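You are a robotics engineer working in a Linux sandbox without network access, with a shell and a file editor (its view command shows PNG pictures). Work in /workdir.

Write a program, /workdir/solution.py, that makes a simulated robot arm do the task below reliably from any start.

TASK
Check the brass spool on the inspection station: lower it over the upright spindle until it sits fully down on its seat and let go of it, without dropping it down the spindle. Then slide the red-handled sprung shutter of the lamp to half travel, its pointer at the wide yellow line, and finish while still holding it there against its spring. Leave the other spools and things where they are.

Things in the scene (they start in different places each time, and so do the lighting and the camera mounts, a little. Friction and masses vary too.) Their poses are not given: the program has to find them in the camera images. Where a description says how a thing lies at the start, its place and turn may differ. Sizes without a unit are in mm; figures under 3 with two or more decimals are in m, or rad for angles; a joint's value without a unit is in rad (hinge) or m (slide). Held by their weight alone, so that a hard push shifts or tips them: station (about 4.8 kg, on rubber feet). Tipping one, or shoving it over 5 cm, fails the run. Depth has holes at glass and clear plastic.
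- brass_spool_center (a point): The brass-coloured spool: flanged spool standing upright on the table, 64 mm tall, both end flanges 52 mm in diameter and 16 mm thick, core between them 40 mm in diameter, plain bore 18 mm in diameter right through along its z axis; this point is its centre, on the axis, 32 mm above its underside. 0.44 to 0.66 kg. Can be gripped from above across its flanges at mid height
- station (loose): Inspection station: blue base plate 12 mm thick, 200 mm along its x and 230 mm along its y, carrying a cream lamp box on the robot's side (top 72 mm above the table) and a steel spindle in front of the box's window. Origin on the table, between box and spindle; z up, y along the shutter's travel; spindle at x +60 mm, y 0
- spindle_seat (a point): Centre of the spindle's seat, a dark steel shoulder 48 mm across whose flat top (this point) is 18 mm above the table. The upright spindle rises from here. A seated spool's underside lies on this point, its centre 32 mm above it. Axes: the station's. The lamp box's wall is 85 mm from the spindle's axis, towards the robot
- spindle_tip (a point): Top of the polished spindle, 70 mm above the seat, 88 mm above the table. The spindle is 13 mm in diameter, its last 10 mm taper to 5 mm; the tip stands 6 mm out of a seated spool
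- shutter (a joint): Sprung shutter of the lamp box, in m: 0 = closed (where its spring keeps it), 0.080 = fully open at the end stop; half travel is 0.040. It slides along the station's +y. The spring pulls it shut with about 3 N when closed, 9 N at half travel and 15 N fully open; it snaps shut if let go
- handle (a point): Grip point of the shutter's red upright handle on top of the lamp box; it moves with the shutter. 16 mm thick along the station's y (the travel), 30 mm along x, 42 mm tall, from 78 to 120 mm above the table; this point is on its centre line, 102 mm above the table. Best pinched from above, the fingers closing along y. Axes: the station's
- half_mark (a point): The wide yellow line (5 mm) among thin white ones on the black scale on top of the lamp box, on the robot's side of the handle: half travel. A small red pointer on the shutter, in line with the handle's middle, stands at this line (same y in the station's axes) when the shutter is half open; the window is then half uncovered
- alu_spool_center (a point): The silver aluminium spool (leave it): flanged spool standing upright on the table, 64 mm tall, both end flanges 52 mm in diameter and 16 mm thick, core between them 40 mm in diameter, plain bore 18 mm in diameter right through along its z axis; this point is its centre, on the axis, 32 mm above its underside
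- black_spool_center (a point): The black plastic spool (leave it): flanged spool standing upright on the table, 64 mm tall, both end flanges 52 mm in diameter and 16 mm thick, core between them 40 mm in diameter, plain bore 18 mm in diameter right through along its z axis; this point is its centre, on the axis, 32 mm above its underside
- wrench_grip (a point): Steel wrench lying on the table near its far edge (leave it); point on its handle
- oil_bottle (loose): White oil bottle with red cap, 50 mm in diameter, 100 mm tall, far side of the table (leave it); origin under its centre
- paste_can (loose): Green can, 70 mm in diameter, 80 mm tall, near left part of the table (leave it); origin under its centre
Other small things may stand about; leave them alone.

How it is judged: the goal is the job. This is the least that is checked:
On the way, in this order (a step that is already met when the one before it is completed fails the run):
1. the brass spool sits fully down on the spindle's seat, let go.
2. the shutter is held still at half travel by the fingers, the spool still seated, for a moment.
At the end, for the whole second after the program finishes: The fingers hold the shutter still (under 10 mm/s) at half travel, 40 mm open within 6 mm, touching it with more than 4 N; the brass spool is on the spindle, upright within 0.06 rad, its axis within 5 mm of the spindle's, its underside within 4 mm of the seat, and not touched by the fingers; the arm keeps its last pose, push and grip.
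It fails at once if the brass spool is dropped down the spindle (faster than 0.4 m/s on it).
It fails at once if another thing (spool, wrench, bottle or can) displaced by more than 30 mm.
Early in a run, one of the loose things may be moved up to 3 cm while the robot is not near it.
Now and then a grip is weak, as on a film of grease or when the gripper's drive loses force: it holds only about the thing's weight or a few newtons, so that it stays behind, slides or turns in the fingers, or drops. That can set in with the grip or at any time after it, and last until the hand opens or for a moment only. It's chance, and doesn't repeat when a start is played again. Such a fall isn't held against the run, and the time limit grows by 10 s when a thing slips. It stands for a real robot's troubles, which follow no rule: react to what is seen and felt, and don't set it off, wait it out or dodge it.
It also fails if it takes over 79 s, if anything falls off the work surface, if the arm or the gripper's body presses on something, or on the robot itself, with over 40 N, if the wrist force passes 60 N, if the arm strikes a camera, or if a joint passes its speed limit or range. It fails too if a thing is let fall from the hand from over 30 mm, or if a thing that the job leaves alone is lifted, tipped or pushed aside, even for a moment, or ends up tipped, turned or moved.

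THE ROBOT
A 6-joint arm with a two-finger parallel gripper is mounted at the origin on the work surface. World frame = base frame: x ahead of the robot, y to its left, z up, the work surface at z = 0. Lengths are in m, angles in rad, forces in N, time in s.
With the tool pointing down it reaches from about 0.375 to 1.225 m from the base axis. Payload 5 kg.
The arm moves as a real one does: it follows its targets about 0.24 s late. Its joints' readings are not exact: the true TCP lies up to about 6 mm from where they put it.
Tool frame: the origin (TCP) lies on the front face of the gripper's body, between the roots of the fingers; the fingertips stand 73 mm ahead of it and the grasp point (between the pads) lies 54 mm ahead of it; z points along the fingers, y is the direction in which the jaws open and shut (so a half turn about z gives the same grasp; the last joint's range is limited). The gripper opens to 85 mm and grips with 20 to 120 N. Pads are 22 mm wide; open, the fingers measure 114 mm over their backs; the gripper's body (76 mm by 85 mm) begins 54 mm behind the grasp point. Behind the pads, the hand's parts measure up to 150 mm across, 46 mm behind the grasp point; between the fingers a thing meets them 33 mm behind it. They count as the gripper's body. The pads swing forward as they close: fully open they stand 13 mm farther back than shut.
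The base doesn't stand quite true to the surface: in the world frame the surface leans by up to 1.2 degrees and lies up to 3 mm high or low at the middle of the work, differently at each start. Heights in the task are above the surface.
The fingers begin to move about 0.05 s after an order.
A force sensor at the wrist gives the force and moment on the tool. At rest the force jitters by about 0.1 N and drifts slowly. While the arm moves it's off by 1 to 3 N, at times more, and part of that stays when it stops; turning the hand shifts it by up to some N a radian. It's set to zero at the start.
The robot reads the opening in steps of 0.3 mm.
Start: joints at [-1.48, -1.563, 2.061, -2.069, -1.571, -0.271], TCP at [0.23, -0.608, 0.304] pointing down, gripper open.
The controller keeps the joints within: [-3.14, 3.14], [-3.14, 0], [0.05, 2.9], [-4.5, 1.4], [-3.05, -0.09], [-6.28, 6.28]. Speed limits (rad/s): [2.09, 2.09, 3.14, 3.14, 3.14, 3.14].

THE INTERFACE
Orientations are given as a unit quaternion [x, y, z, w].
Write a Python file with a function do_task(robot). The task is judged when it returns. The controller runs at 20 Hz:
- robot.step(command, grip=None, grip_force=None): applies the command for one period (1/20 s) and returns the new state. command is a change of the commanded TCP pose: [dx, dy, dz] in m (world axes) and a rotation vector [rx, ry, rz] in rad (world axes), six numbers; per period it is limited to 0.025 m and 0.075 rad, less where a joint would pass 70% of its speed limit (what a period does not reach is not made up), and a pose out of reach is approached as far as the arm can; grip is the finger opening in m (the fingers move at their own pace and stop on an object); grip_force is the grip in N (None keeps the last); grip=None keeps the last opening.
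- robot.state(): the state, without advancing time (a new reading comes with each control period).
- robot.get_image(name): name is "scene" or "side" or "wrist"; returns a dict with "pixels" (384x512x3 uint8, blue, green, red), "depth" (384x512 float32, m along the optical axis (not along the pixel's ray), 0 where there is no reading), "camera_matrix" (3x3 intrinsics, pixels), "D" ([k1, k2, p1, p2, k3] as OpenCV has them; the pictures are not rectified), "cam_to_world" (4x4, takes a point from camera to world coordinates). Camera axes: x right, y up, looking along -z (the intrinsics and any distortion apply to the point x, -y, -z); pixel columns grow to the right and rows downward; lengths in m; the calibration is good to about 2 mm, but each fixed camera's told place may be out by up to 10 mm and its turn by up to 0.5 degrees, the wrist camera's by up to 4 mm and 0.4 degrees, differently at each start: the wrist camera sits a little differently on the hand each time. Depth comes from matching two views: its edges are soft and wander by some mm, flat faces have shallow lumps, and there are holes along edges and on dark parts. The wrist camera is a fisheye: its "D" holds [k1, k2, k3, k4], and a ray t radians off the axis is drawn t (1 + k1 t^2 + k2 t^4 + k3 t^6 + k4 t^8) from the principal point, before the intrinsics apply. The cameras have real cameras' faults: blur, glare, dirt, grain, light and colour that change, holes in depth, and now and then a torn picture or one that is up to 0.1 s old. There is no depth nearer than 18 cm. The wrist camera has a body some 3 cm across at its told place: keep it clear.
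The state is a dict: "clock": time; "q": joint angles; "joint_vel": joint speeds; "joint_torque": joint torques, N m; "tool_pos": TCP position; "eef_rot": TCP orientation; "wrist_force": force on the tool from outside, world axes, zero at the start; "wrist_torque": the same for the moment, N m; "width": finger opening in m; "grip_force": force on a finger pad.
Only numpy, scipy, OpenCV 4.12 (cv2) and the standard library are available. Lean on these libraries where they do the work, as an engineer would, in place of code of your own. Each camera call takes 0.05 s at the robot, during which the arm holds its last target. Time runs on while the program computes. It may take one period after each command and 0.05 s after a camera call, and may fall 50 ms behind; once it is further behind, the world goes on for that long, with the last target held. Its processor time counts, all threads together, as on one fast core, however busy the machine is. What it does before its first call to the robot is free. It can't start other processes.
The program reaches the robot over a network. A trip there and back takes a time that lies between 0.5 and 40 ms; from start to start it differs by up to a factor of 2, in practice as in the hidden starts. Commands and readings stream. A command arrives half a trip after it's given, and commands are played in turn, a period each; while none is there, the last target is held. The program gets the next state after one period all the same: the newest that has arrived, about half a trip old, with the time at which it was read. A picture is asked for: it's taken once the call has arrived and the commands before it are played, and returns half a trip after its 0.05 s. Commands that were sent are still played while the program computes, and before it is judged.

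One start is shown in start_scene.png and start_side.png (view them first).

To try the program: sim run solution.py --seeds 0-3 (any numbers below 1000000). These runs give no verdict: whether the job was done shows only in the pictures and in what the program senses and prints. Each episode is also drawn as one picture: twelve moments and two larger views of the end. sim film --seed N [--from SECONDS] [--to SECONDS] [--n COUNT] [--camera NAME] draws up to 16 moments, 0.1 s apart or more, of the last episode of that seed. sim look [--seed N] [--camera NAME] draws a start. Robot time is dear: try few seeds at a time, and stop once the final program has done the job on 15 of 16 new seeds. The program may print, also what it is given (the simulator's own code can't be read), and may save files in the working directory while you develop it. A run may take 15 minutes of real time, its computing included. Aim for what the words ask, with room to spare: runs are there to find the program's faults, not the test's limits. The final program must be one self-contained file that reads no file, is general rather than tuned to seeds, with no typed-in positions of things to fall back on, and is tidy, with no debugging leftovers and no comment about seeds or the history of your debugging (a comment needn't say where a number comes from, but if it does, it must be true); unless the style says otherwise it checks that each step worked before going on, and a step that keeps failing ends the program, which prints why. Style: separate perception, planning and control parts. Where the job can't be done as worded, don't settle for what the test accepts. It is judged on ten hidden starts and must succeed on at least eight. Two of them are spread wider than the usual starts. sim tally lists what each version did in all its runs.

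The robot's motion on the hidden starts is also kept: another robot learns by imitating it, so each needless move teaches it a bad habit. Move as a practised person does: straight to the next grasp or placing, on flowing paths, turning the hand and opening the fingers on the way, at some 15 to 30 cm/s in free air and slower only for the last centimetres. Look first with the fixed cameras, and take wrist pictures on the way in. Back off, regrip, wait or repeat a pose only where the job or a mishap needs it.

View /workdir/start_scene.png

View /workdir/start_side.png

```bash
cd /workdir; ls -la; sim --help; sim run --help; sim look --help; sim film --help; python3 -V; nproc
```

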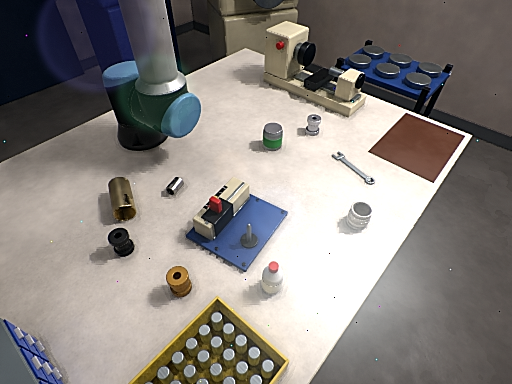

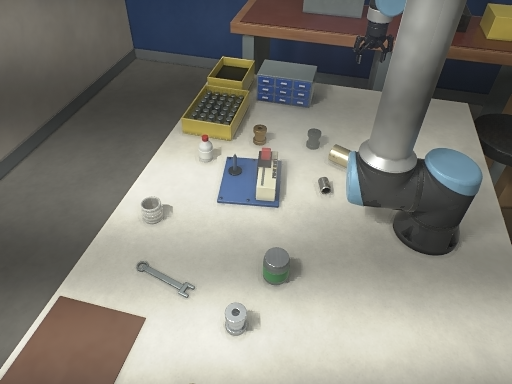

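```text
total 484
drwxr-xr-x  3 agent agent   4096 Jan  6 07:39 .
drwxr-xr-x 23 root  root    4096 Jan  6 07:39 ..
drwxr-xr-x  2 agent agent   4096 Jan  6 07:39 pics
-rw-r--r--  1 agent agent 268711 Jan  1  1970 start_scene.png
-rw-r--r--  1 agent agent 209862 Jan  1  1970 start_side.png
usage: sim [-h] {run,look,film,tally} ...

positional arguments:
  {run,look,film,tally}

options:
  -h, --help            show this help message and exit
usage: sim run [-h] [--seeds SEEDS] [--film] program

positional arguments:
  program

options:
  -h, --help     show this help message and exit
  --seeds SEEDS
  --film
usage: sim look [-h] [--seed SEED] [--camera CAMERA]

options:
  -h, --help       show this help message and exit
  --seed SEED
  --camera CAMERA
usage: sim film [-h] [--seed SEED] [--from START] [--to STOP] [--n N]
                [--camera CAMERA]

options:
  -h, --help       show this help message and exit
  --seed SEED
  --from START
  --to STOP
  --n N
  --camera CAMERA
Python 3.13.15
4
```

```bash
cd /workdir; for s in 1 2 3; do sim look --seed $s; done; sim look --seed 1 --camera wrist; ls pics; python3 -c "import matplotlib; print('mpl')"; python3 -c "import cv2, scipy; print(cv2.__version__, scipy.__version__)"; sim tally
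```

```text
picture: /workdir/pics/look_1.png
picture: /workdir/pics/look_2.png
picture: /workdir/pics/look_3.png
picture: /workdir/pics/look_4.png
look_1.png
look_2.png
look_3.png
look_4.png
4.12.0 1.16.1
no runs yet
Traceback (most recent call last):
  File "<string>", line 1, in <module>
    import matplotlib; print('mpl')
    ^^^^^^^^^^^^^^^^^
ModuleNotFoundError: No module named 'matplotlib'
```

View /workdir/pics/look_1.png

View /workdir/pics/look_2.png

View /workdir/pics/look_3.png

View /workdir/pics/look_4.png

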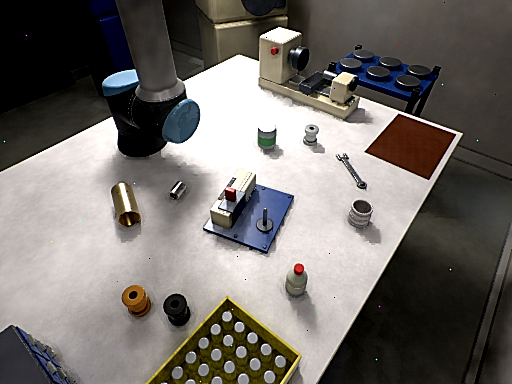

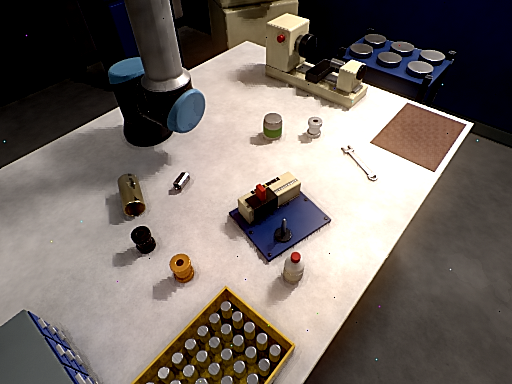

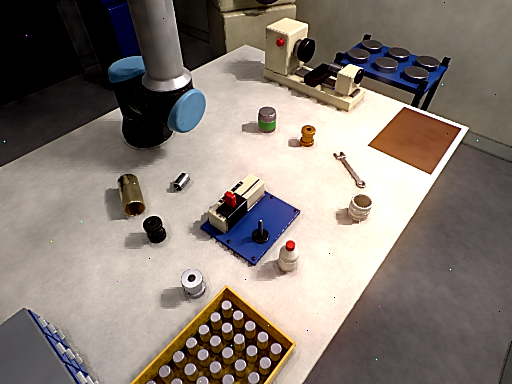

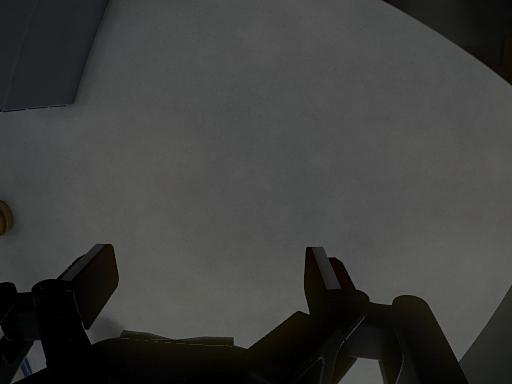

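```bash
cd /workdir; mkdir -p data; cat > probe0.py <<'E'
import pickle, time, numpy as np, os
def do_task(robot):
    s=robot.state(); print(s)
    out={'state':s}
    for n in ['scene','side','wrist']:
        out[n]=robot.get_image(n)
        print(n,{k:v for k,v in out[n].items() if k not in('pixels','depth')}, robot.state()['clock'])
    i=len(os.listdir('data'))
    pickle.dump(out,open(f'data/p0_{time.time():.3f}.pkl','wb'))
E
sim run probe0.py --seeds 1-1; ls data
```

```text
seed 1: ran (1.47 s)
  peaks (forces smoothed over 0.04 s; joint_speed as a share of its limit): {'wrist_N': 0.03, 'joint_speed': 0.0}
  printed:
    {'clock': 0.0, 'q': array([-1.47999431, -1.56328485,  2.06120596, -2.06882227, -1.57079258,
           -0.27098367]), 'joint_vel': array([-0.00052633,  0.00056343, -0.00246442, -0.00039829,  0.00309893,
            0.00231306]), 'joint_torque': array([ 7.24156080e-01, -4.23707015e+01, -4.13386602e+01, -4.12484587e+00,
            3.12630047e-02,  1.69920742e-02]), 'tool_pos': array([ 0.23007472, -0.60793688,  0.30393562]), 'eef_rot': array([ 8.22783351e-01, -5.68355130e-01,  3.50161147e-05,  3.90465392e-05]), 'wrist_force': array([0., 0., 0.]), 'wrist_torque': array([0.00690342, 0.00460202, 0.00260129]), 'grip_force': 0.0, 'width': 0.08547}
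    scene {'camera_matrix': array([[314.064,   0.   , 254.132],
           [  0.   , 313.624, 191.652],
           [  0.   ,   0.   ,   1.   ]]), 'D': array([-0.05533,  0.06123, -0.00026,  0.00124, -0.02078]), 'cam_to_world': array([[ 0.77643957, -0.44668934,  0.44453372,  0.95935159],
           [ 0.63016986,  0.55620746, -0.54177413, -0.49078745],
           [-0.00524825,  0.70078662,  0.71335164,  0.72370351],
           [ 0.        ,  0.        ,  0.        ,  1.        ]])} 0.0583
    side {'camera_matrix': array([[393.712,   0.   , 253.036],
           [  0.   , 393.712, 173.66 ],
           [  0.   ,   0.   ,   1.   ]]), 'D': array([0., 0., 0., 0., 0.]), 'cam_to_world': array([[-0.97202735,  0.15845783, -0.17336075,  0.34540281],
           [-0.23485853, -0.64925219,  0.72340381,  0.89414506],
           [ 0.00207415,  0.74388353,  0.66830606,  0.91894448],
           [ 0.        ,  0.        ,  0.        ,  1.        ]])} 0.1083
    wrist {'camera_matrix': array([[335.44,   0.  , 255.5 ],
           [  0.  , 335.2 , 191.5 ],
           [  0.  ,   0.  ,   1.  ]]), 'D': array([-0.012,  0.   ,  0.   ,  0.   ]), 'cam_to_world': array([[-9.34939673e-01,  3.41922503e-01,  9.47460280e-02,
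             2.36603195e-01],
           [-3.54806684e-01, -9.01107432e-01, -2.49234054e-01,
            -6.76934288e-01],
           [ 1.57618419e-04, -2.66635329e-01,  9.63797477e-01,
             3.72394190e-01],
           [ 0.00000000e+00,  0.00000000e+00,  0.00000000e+00,
             1.00000000e+00]])} 0.1667
1 run
p0_1799221199.658.pkl
```

```bash
cd /workdir; rm data/*; cat > probe0.py <<'E'
import pickle, time, numpy as np, os
def do_task(robot):
    s=robot.state()
    out={'state':s}
    for n in ['scene','side','wrist']:
        out[n]=robot.get_image(n)
    f=f'data/p0_{time.time():.3f}.pkl'
    pickle.dump(out,open(f,'wb')); print(f)
E
sim run probe0.py --seeds 0-11 | tee log0.txt | grep -E "seed|pkl" | paste - - | while read a s b c d f; do mv $f data/fix_${s%:}.pkl; done; ls data
cat > v.py <<'E'
import pickle,cv2,numpy as np
for cam in ['scene','side']:
    ims=[pickle.load(open(f'data/fix_{i}.pkl','rb'))[cam]['pixels'] for i in range(12)]
    cv2.imwrite(f'm_{cam}.png',np.vstack([np.hstack(ims[i*4:i*4+4]) for i in range(3)]))
E
python3 v.py
```

View /workdir/m_scene.png

View /workdir/m_side.png

```text
fix_0.pkl
fix_1.pkl
fix_10.pkl
fix_11.pkl
fix_2.pkl
fix_3.pkl
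fix_4.pkl
fix_5.pkl
fix_6.pkl
fix_7.pkl
fix_8.pkl
fix_9.pkl
```

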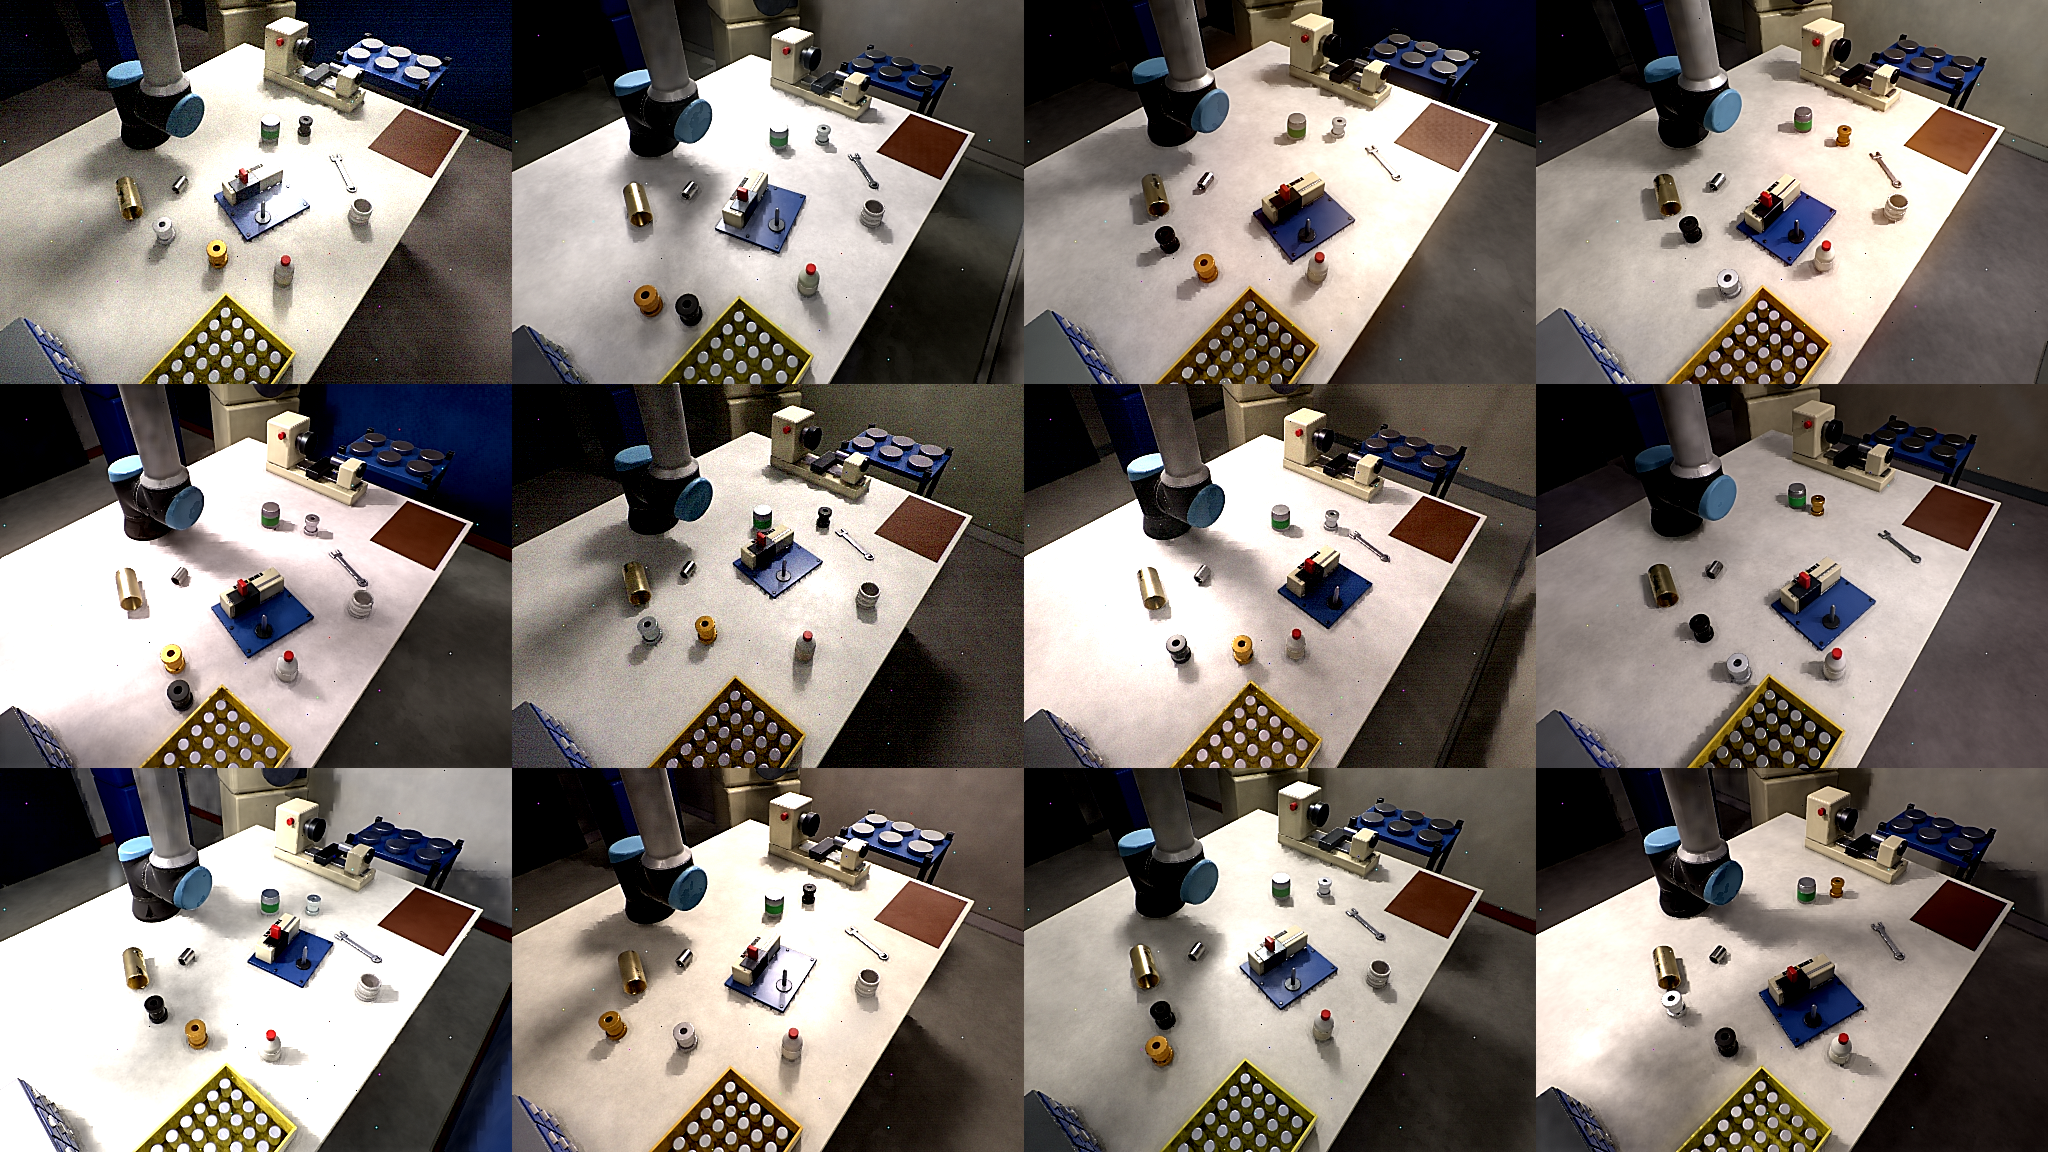

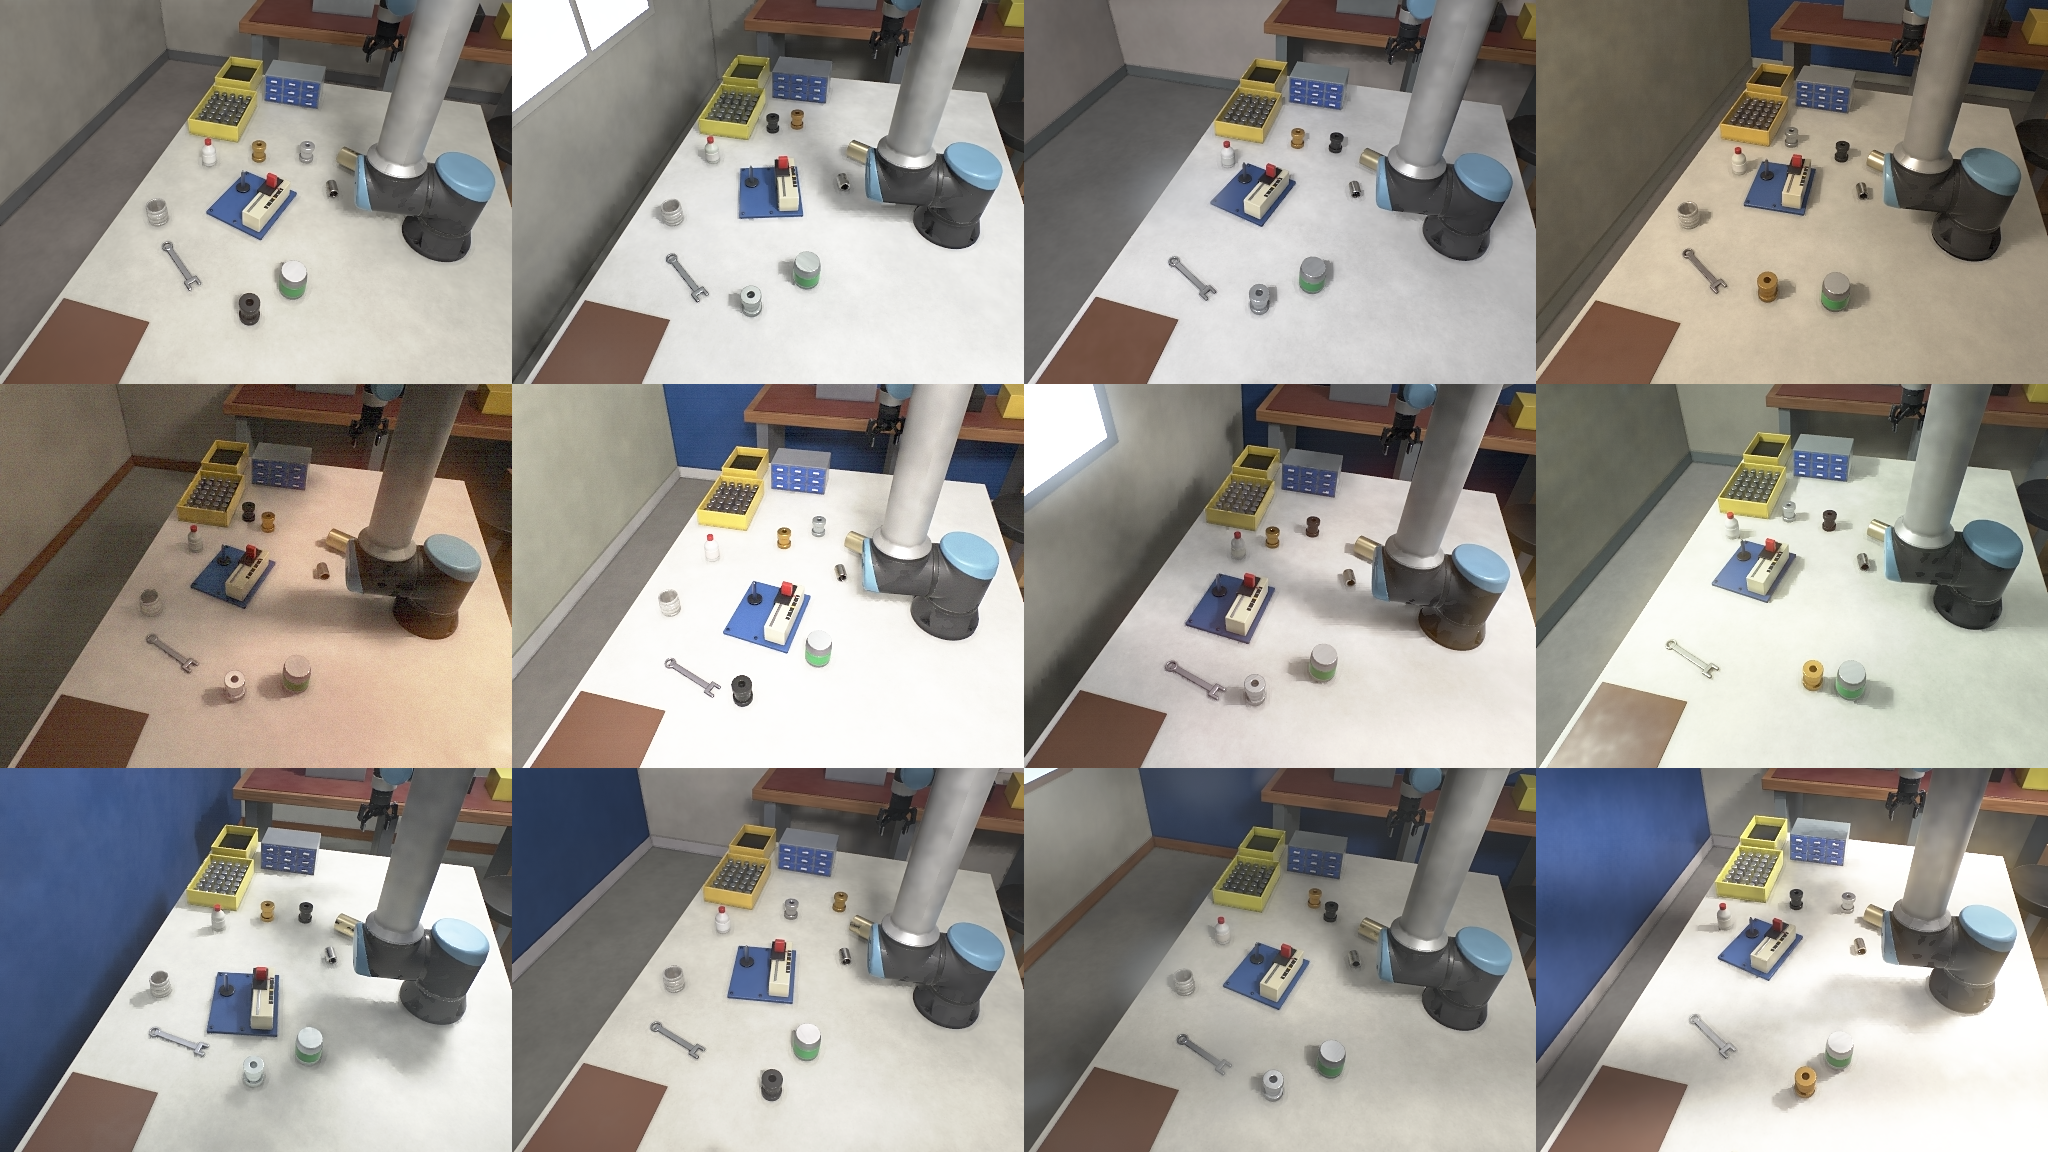

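```bash
cd /workdir; cat > v.py <<'E'
import pickle,cv2,numpy as np
def cloud(im):
    K,D,T=im['camera_matrix'],im['D'],im['cam_to_world']
    v,u=np.mgrid[:384,:512]
    n=cv2.undistortPoints(np.stack([u,v],-1).reshape(-1,1,2).astype(np.float32),K,D).reshape(384,512,2)
    d=im['depth']
    P=np.stack([n[...,0]*d,-n[...,1]*d,-d],-1)@T[:3,:3].T+T[:3,3]
    return P,d>0
rows=[]
for i in [0,4,7]:
    d=pickle.load(open(f'data/fix_{i}.pkl','rb')); r=[];r2=[]
    for cam in ['scene','side']:
        P,ok=cloud(d[cam])
        m=ok&(abs(P[...,2])<.03)&(P[...,0]>.2)&(P[...,0]<.9)&(abs(P[...,1])<.5)
        Q=P[m]
        for t in [.02,.01,.005,.003]:
            c=np.linalg.lstsq(np.c_[Q[:,:2]-[.55,0],np.ones(len(Q))],Q[:,2],rcond=None)[0]
            e=Q[:,2]-np.c_[Q[:,:2]-[.55,0],np.ones(len(Q))]@c; s=e.std();Q=Q[abs(e)<t]
        print(i,cam,c,s)
        h=P[...,2]-(P[...,0]-.55)*c[0]-P[...,1]*c[1]-c[2]
        im=cv2.applyColorMap(np.clip((h+.01)/.13*255,0,255).astype(np.uint8),cv2.COLORMAP_TURBO);im[~ok]=0
        r.append(im)
        top=np.zeros((384,512,3),np.uint8)
        m=ok&(h>.008)&(h<.14)
        Q=P[m];o=np.argsort(h[m]);a=((.96-Q[:,0])/.0022).astype(int)[o];b=((.56-Q[:,1])/.0022).astype(int)[o];k=(a>=0)&(a<384)&(b>=0)&(b<512)
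        top[a[k],b[k]]=im[m][o][k]; r2.append(top)
    rows.append(np.hstack(r+r2))
cv2.imwrite('m.png',np.vstack(rows))
E
python3 v.py
```

View /workdir/m.png

```text
0 scene [-0.00596037  0.01672055  0.01257359] 0.001813553437616283
0 side [-0.00761093  0.01483048 -0.00574539] 0.002063587192142754
4 scene [-0.01564159 -0.00312903  0.00995826] 0.0017781167419708113
4 side [-0.01540833  0.00015233 -0.00678665] 0.002120474851757452
7 scene [0.00535222 0.01770486 0.00513589] 0.0017691114272736556
7 side [0.00924261 0.0160835  0.00206226] 0.0020705560103334024
```

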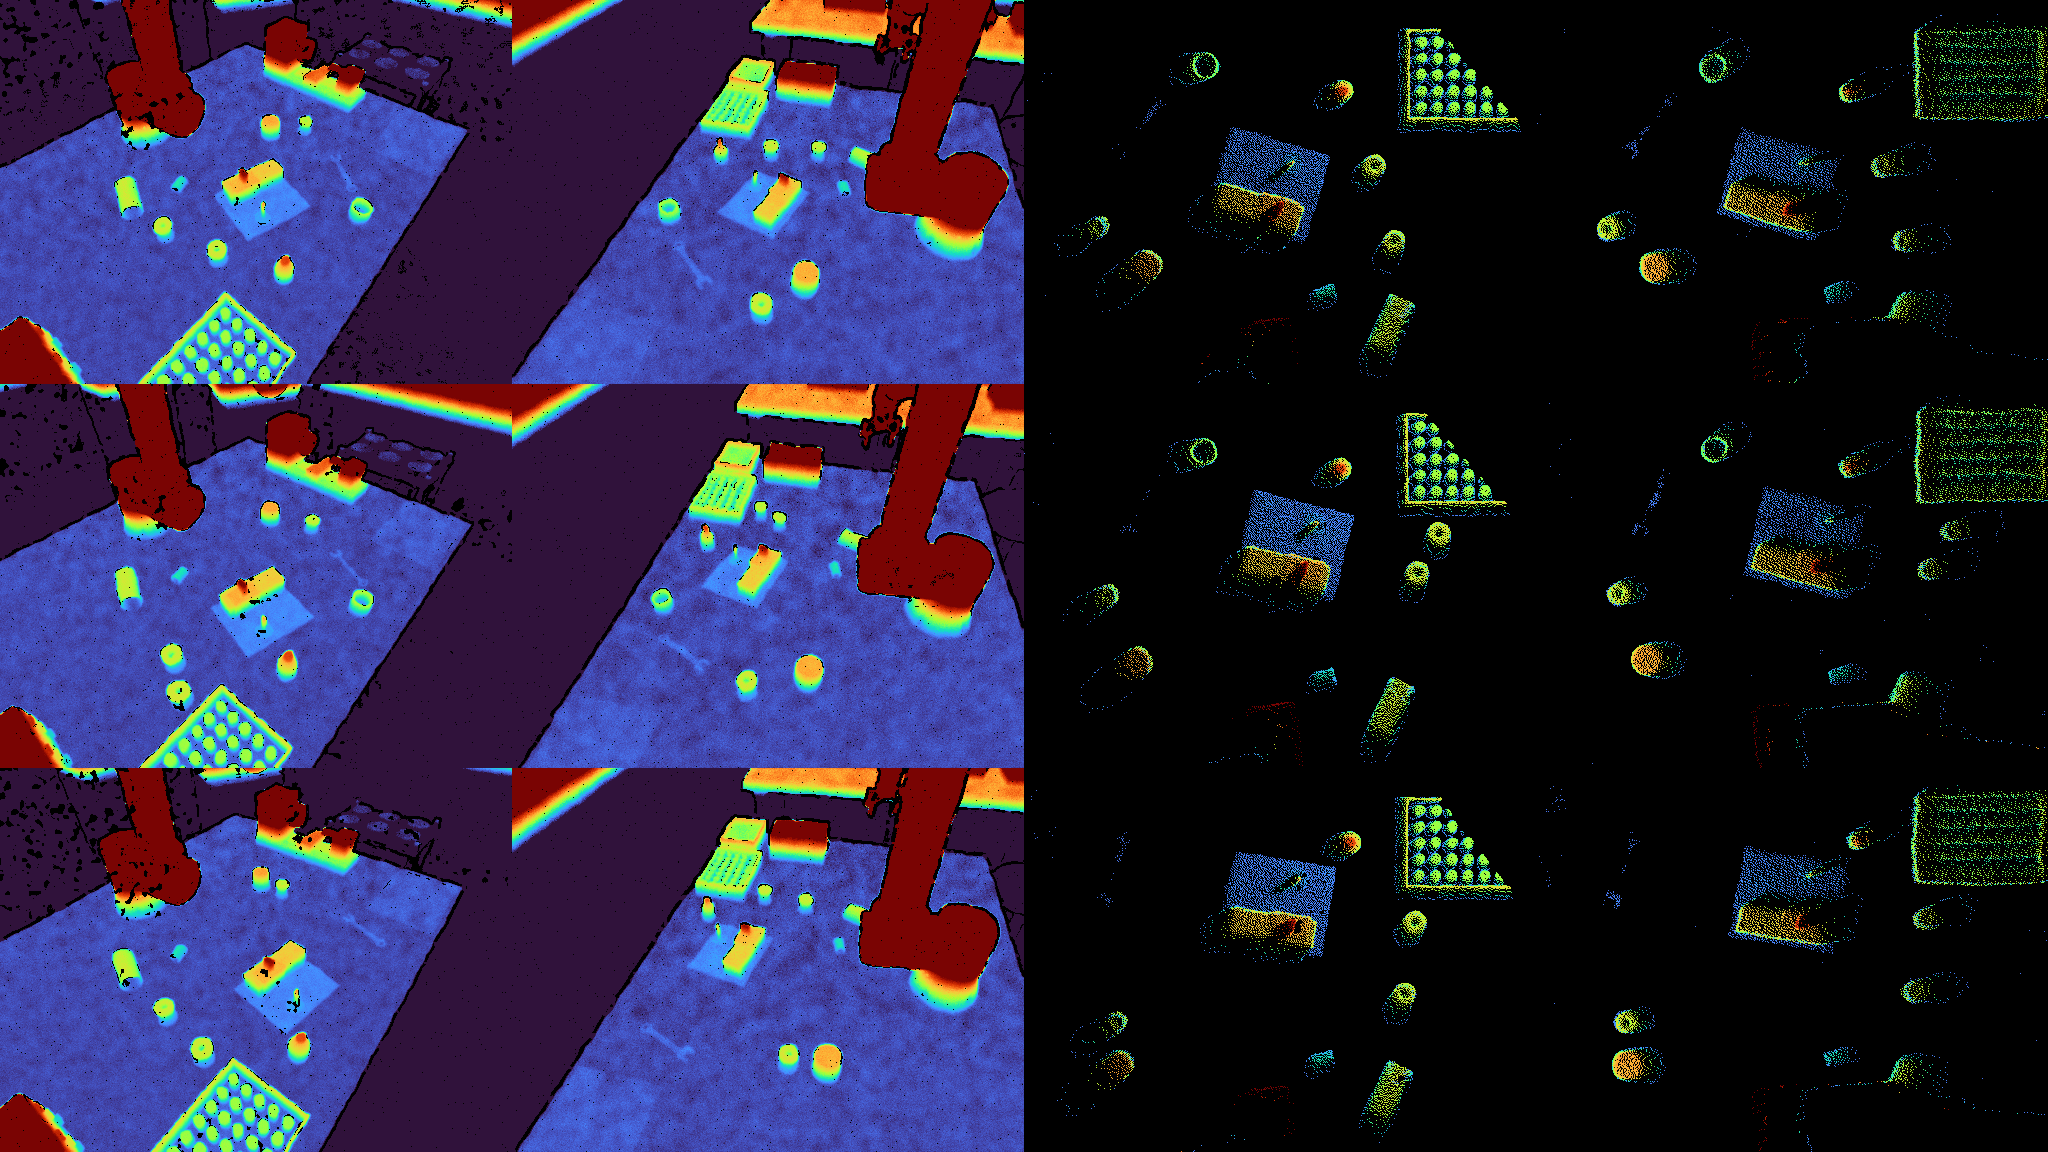

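```bash
cd /workdir; cat > coarse.py <<'E'
import cv2, numpy as np
from scipy.spatial.transform import Rotation as Rot
FLIP=np.array([1.,-1,-1])
class View:
    def __init__(s, im, fisheye):
        s.bgr,s.depth,s.K,s.D=im['pixels'],im['depth'],np.asarray(im['camera_matrix'],float),np.asarray(im['D'],float)
        T=np.asarray(im['cam_to_world']); s.R=T[:3,:3]*FLIP; s.t=T[:3,3].copy(); s.fisheye=fisheye
    def rays(s,uv):
        uv=np.asarray(uv,float).reshape(-1,1,2)
        n=(cv2.fisheye.undistortPoints if s.fisheye else cv2.undistortPoints)(uv,s.K,s.D).reshape(-1,2)
        return np.c_[n,np.ones(len(n))]@s.R.T
    def project(s,P):
        C=((np.asarray(P,float).reshape(-1,3)-s.t)@s.R).reshape(-1,1,3); z=np.zeros(3)
        return (cv2.fisheye.projectPoints if s.fisheye else cv2.projectPoints)(C,z,z,s.K,s.D)[0].reshape(-1,2)
    def cloud(s,st=1):
        v,u=np.nonzero(s.depth[::st,::st]>0); v*=st;u*=st
        return s.t+s.rays(np.c_[u,v])*s.depth[v,u,None], s.bgr[v,u].astype(np.float32)
def plane(P):
    Q=P[abs(P[:,2])<.035][::7]
    A=np.c_[Q[:,:2],np.ones(len(Q))]; k=np.ones(len(Q),bool)
    for t in (.015,.008,.005,.004,.004):
        c=np.linalg.lstsq(A[k],Q[k,2],rcond=None)[0]; k=abs(Q[:,2]-A@c)<t
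    return c
def blobs(view):
    P,C=view.cloud()
    r=np.hypot(P[:,0],P[:,1]); m=(r>.25)&(r<1.15)&(P[:,0]>0)&(P[:,2]>-.05)&(P[:,2]<.2); P,C=P[m],C[m]
    c=plane(P); h=P[:,2]-P[:,:2]@c[:2]-c[2]
    white=np.median(C[abs(h)<.004],0); C=C/white
    m=h>.045; Q=np.c_[P[m,:2],h[m]]; Cq=C[m]
    ij=((Q[:,:2]+1.2)/.005).astype(int); g=np.zeros((480,480),np.uint8); g[ij[:,0],ij[:,1]]=1
    n,lab=cv2.connectedComponents(cv2.dilate(g,np.ones((2,2),np.uint8))); l=lab[ij[:,0],ij[:,1]]
    out=[]
    for k in range(1,n):
        q=Q[l==k]
        if len(q)<25: continue
        col=Cq[l==k]; top=np.percentile(q[:,2],85); t=q[abs(q[:,2]-top)<.012]
        if len(t)<5: continue
        (cx,cy),wh,a=cv2.minAreaRect(t[:,:2].astype(np.float32)*1000)
        b,gr,rd=np.median(col,0)
        red=((col[:,2]>1.8*col[:,1])&(col[:,2]>1.8*col[:,0])).sum()
        out.append((cx,cy,max(wh),min(wh),a,top*1000,len(q),b/rd*100,gr/rd*100,rd*100,red))
    return out
if __name__=='__main__':
    import pickle,time
    np.set_printoptions(suppress=True,linewidth=200)
    for i in range(12):
        d=pickle.load(open(f'data/fix_{i}.pkl','rb'))
        for cam in['scene','side']:
            t=time.process_time();o=np.array(blobs(View(d[cam],False)));print(i,cam,round(time.process_time()-t,3))
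            print(o[(o[:,5]<95)&((o[:,7]<65)|(o[:,10]>5))&(o[:,1]>-520)&(o[:,1]<520)].round().astype(int))
E
OMP_NUM_THREADS=1 python3 coarse.py
```

```text
0 scene 0.039
[[ 243 -246  132   49   66   63  549   63   91   62    5]
 [ 505   43  191   69   75   79 1215   97   94   82   86]
 [ 593 -209   55   44   46   65  290   43   90  118   36]
 [ 793 -403  249  205   90   66 2283   65  100   81   19]]
0 side 0.033
[[ 507   48  187   71   76   78 1172   90   97   94  115]
 [ 596 -208   60   47   15   65  145   54   83   69    0]
 [ 758 -134   42   24    7   81  134  103  100  102   20]]
1 scene 0.035
[[ 250 -244  136   51   64   63  548   56   87   50    1]
 [ 504  -28  190   65   16   80 1210   97   97   74   91]
 [ 534 -413   51   46    1   65  367   16   65   67   44]
 [ 623 -366   55   45   71   65  365   90   99    9   26]
 [ 800 -390  230  205   90   65 3015   71  103   67   12]
 [ 797 -134   26   25   87   94  387   80   94   50   91]]
1 side 0.033
[[ 497  -25  183   62   14   80  907   87   94   88  109]
 [ 529 -415   48   44   47   64   86   56   77   47    2]
 [ 795 -151   62   21   21   83  159   97  102   83   27]]
2 scene 0.034
[[                 246                 -239                  129                   51                   65                   62                  513                   55                   89
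                    37                   10]
 [                 416                 -316                   56                   44                   57                   65                  247 -9223372036854775808 -9223372036854775808
                     0                  100]
 [                 500                  394                   52                   41                   31                   63                  108                   95                   98
                    88                    6]
 [                 595                   17                  189                   66                   76                   79                 1287                   56                   78
                    50                  347]
 [                 564                 -305                   52                   47                   85                   65                  312                   16                   67
                    82                   33]
 [                 793                 -404                  268                  206                   90                   65                 3076                   70                   99
                    57                  319]
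 [                 783                 -124                   23                   21                   40                   94                  356                   77                   87
                    66                   86]]
2 side 0.031
[[ 582 -301   58   45   82   62  100   52   79   62    0]
 [ 611   22  194   72   76   79 1077   86   95   73   99]
 [ 801 -128   53   26   27   84  166   99  100   93   28]]
3 scene 0.036
[[ 246 -246  130   50   66   63  514   54   87   40   15]
 [ 416 -278   58   44   65   64  233    0    0    2   46]
 [ 505  348   59   41   35   63  113    8   61   74   24]
 [ 533  -64  189   70    7   79 1239   65   73   66  243]
 [ 622 -318   54   45   62   64  336  111  103  103   10]
 [ 796 -409  272  207   90   63 3689   79   95   76  310]
 [ 754 -109   28   23   51   92  305   71   81   75   70]]
3 side 0.032
[[ 510  345   55   45   25   63  300   51   82   81    5]
 [ 532  -56  193   65    8   79  861   85   89   81  105]
 [ 756 -112   44   28   25   86  179  100  100   94   33]]
4 scene 0.033
[[ 554  -18  186   68   76   80 1394   71   78   34  151]
 [ 543 -305   55   49   72   64  337   54  109  104   46]
 [ 628 -353   52   48   80   65  382   99   99   26   21]
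 [ 792 -388  226  205    0   65 2850   72  100   72   55]]
4 side 0.033
[[ 563  -12  188   73   77   79 1061   88   97   71  107]
 [ 552 -305   51   45   11   63  111   48   81   62    1]
 [ 785 -143   57   20   29   86  161  100  102   67   26]]
5 scene 0.033
[[ 248 -251  131   52   65   62  548   48   86   39    9]
 [ 462  124  189   69   83   80  972   79   88   46  116]
 [ 539 -232   50   49   17   64  275   17   70   79   19]
 [ 798 -403  250  207    0   64 3240   80   93   58  488]
 [ 772 -101   30   24   44   92  337   87   93   51   65]
 [ 816  170   73   56    6   57  188   93   92   36    7]]
5 side 0.031
[[ 464  130  197   65   83   78 1255   93   96   97  122]
 [ 543 -226   63   33   12   63  106   50   81   66    0]
 [ 778 -103   46   21   18   85  171   99   99   99   28]]
6 scene 0.033
[[ 489 -327   53   52   35   64  314  101  100   78    6]
 [ 606  119  191   66   84   79 1082   69   80   38  166]
 [ 620 -220   55   49   23   66  327   31   77   86   24]
 [ 803 -389  233  207    1   64 2994   69   94   70   85]
 [ 718 -122   31   22   38   94  332   83   89   50   76]]
6 side 0.032
[[ 601  133  181   64   90   81 1220   87   95   81  124]
 [ 618 -216   57   44   19   64  121   49   78   46    5]
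 [ 719 -127   43   21   19   86  168   99   99   57   26]]
7 scene 0.033
[[                 248                 -244                  126                   50                   66                   63                  537                   48                   87
                    34                    9]
 [                 397                  361                   58                   42                   43                   63                  107                    0                   61
                    44                   36]
 [                 460                 -276                   55                   49                   46                   64                  291 -9223372036854775808 -9223372036854775808
                     0                   66]
 [                 612                   14                  191                   69                   82                   79                 1370                   68                   77
                    61                  174]
 [                 792                 -392                  238                  205                   90                   65                 3214                   75                   97
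                    66                   54]
 [                 795                 -157                   26                   24                    8                   94                  405                   65                   69
                    81                   95]]
7 side 0.03
[[ 400  359   51   42   11   65  310   51   85   92    0]
 [ 618   21  195   73   82   77 1070   85   96   77   76]
 [ 806 -158   53   21   27   82  136   93   96   85   12]]
8 scene 0.033
[[ 262 -249  128   51   66   63  530   64   86   59   13]
 [ 444 -298   55   46   58   64  252   77   77    5   21]
 [ 514  140  182   63   10   80  933   54   56   60  135]
 [ 586 -270   54   46   73   65  312   23   71   72   26]
 [ 745 -172   27   26   75   93  376   65   71   91   85]]
8 side 0.032
[[ 493  143  184   62   12   80 1165   92   95   79   89]
 [ 572 -284   62   34   27   64  105   56   83   72    0]
 [ 728 -184   44   29    3   85  155   90   90   81   20]]
9 scene 0.031
[[ 243 -241  131   52   66   63  566   53   86   39    2]
 [ 369 -384   55   52   20   65  320    7   66   51   18]
 [ 429  434   60   44   19   64  106  103   93   42    6]
 [ 508   39  188   63   10   80 1141   86   93   55  127]
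 [ 541 -284   51   51   30   65  335  106   98   78    8]
 [ 792 -383  223  207    0   64 3176   76  103   76  300]
 [ 762 -130   27   23    1   91  382   89   89   57   80]]
9 side 0.031
[[ 379 -376   51   50   17   62   94   57   83   59    0]
 [ 518   46  192   61   11   80  933   93   96   95   82]
 [ 776 -134   51   25   21   83  168  102   98   93   19]]
10 scene 0.033
[[                 251                 -238                  130                   52                   65                   64                  579                   54                   86
                    51                   13]
 [                 439                 -312                   53                   49                   81                   65                  277 -9223372036854775808 -9223372036854775808
                     0                   18]
 [                 514                 -381                   54                   49                   59                   65                  378                   21                   70
                    84                   36]
 [                 537                   57                  186                   75                   83                   80                 1235                   90                   92
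                    94                   93]
 [                 801                 -392                  244                  205                   89                   66                 2225                   62                  103
                    71                   15]
 [                 790                  -78                   26                   20                   55                   95                  335                   90                   91
                    59                   76]]
10 side 0.03
[[ 537   67  186   68   80   80 1092   91   97   92   74]
 [ 511 -375   56   40   15   61   88   59   81   56    0]]
11 scene 0.031
[[ 242 -251  137   51   64   63  570   62   89   60   14]
 [ 392  418   62   42   33   63  104    0   61   52   33]
 [ 591  -25  184   69   72   79 1449   69   75   33  141]
 [ 574 -293   52   48    5   64  309   62   58    7   38]
 [ 792 -398  233  204    1   66 2253   56  101   87    9]
 [ 798 -120   26   21   10   95  361   72   74   72   80]]
11 side 0.031
[[ 410  421   52   50   43   63  364   52   82   82    0]
 [ 605  -15  193   74   82   79 1045   88   98   75   59]
 [ 814 -111   38   26   34   84  162   88   91   70   23]]
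/workdir/coarse.py:41: RuntimeWarning: invalid value encountered in scalar divide
  out.append((cx,cy,max(wh),min(wh),a,top*1000,len(q),b/rd*100,gr/rd*100,rd*100,red))
/workdir/coarse.py:50: RuntimeWarning: invalid value encountered in cast
  print(o[(o[:,5]<95)&((o[:,7]<65)|(o[:,10]>5))&(o[:,1]>-520)&(o[:,1]<520)].round().astype(int))
```

```bash
cd /workdir; cat > probe1.py <<'E'
import sys; 
import pickle, time, numpy as np
from scipy.spatial.transform import Rotation as Rot
exec(open('/workdir/coarse.py').read().split("if __name__")[0])
def do_task(robot):
    s=robot.state(); log=[]; pics=[]
    st={'p':np.array(s['tool_pos']),'R':Rot.from_quat(s['eef_rot'])}
    def step(p,R,**k):
        s=robot.step(np.r_[p-st['p'],(R*st['R'].inv()).as_rotvec()],**k); st['p']=p;st['R']=R; log.append((p,R.as_quat(),s)); return s
    def pic(tag):
        im=robot.get_image('wrist'); pics.append((tag,im,robot.state()))
    def move(p,yaw,T,every=0,tag='',**k):
        p=np.array(p);R=Rot.from_euler('xz',[np.pi,yaw]);p0,R0=st['p'],st['R'];w=(R*R0.inv()).as_rotvec();n=int(T*20)
        for i in range(1,n+1):
            u=i/n;u=u*u*(3-2*u); step(p0+(p-p0)*u,Rot.from_rotvec(w*u)*R0,**k)
            if every and i%every==0: pic(tag)
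    def wait(n,**k):
        for i in range(n): step(st['p'],st['R'],**k)
    fixed={c:robot.get_image(c) for c in('scene','side')}
    o=np.array(blobs(View(fixed['side'],False)))
    b=o[(o[:,7]<65)&(o[:,2]<70)&(abs(o[:,5]-64)<5)&(o[:,2]>40)&(o[:,0]>330)&(abs(o[:,1])<480)][0]; box=o[(abs(o[:,2]-188)<15)&(abs(o[:,5]-79)<5)][0]
    sp=b[:2]/1000; yaw=np.radians((box[4]+45)%90-45); ex=np.array([np.cos(yaw),np.sin(yaw)]); ey=np.array([-ex[1],ex[0]]); o=box[:2]/1000+ex*.055
    print(sp,o,yaw)
    move([*sp,.22],yaw+np.pi,2.4,8,'tospool'); wait(10); pic('spool22')
    move([*sp,.16],yaw+np.pi,.6); wait(10); pic('spool16')
    move([*sp,.098],yaw+np.pi,.8); wait(10); pic('spool098')
    wait(16,grip=0.0,grip_force=60); pic('grip')
    move([*sp,.24],yaw+np.pi,1); wait(8); pic('lift')
    move([*(o+.06*ex),.22],yaw+np.pi,1.8,5,'carry'); wait(10); pic('over')
    move([*(o+.06*ex),.32],yaw+np.pi,.8); wait(10); pic('high')
    move([*(o-.055*ex),.28],yaw+np.pi,.8); wait(10); pic('box')
    move([*sp,.24],yaw+np.pi,1.6); move([*sp,.108],yaw+np.pi,1)
    for i in range(70):
        s=step(st['p']-[0,0,.0004],st['R'])
        if s['wrist_force'][2]>10: break
    wait(10); wait(10,grip=.085); move([*sp,.24],yaw+np.pi,.8)
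    move([*(o+.06*ex),.24],yaw+np.pi,1.6); wait(10); pic('empty')
    move([*(o-.05*ex-.04*ey),.21],yaw+np.pi,.8,grip=.04); wait(10); pic('handle')
    f=f'data/p1_{time.time():.3f}.pkl'
    pickle.dump((fixed,pics,log),open(f,'wb')); print(f)
E
sim run probe1.py --seeds 0-0; mv data/p1_1*.pkl data/pr_0.pkl
cat > v.py <<'E'
import pickle,cv2,numpy as np,sys
fixed,pics,log=pickle.load(open(sys.argv[1],'rb'))
ims=[]
for t,im,s in pics[2:]:
    a=im['pixels'].copy();cv2.putText(a,t,(5,20),0,.6,(0,255,0));ims.append(a)
while len(ims)%4: ims.append(ims[0]*0)
cv2.imwrite('m.png',np.vstack([np.hstack(ims[i:i+4]) for i in range(0,len(ims),4)]))
E
python3 v.py data/pr_0.pkl
```

View /workdir/m.png

```text
seed 0: ran (24.47 s)
  peaks (forces smoothed over 0.04 s; joint_speed as a share of its limit): {'wrist_N': 33.46, 'joint_speed': 0.57}
  printed:
    [ 0.5956673  -0.20794516] [0.56024239 0.03379376] -0.25243571340643084
    data/p1_1799221405.135.pkl
seed 0 drawn, picture: /workdir/pics/film_14_0.png
1 run
```

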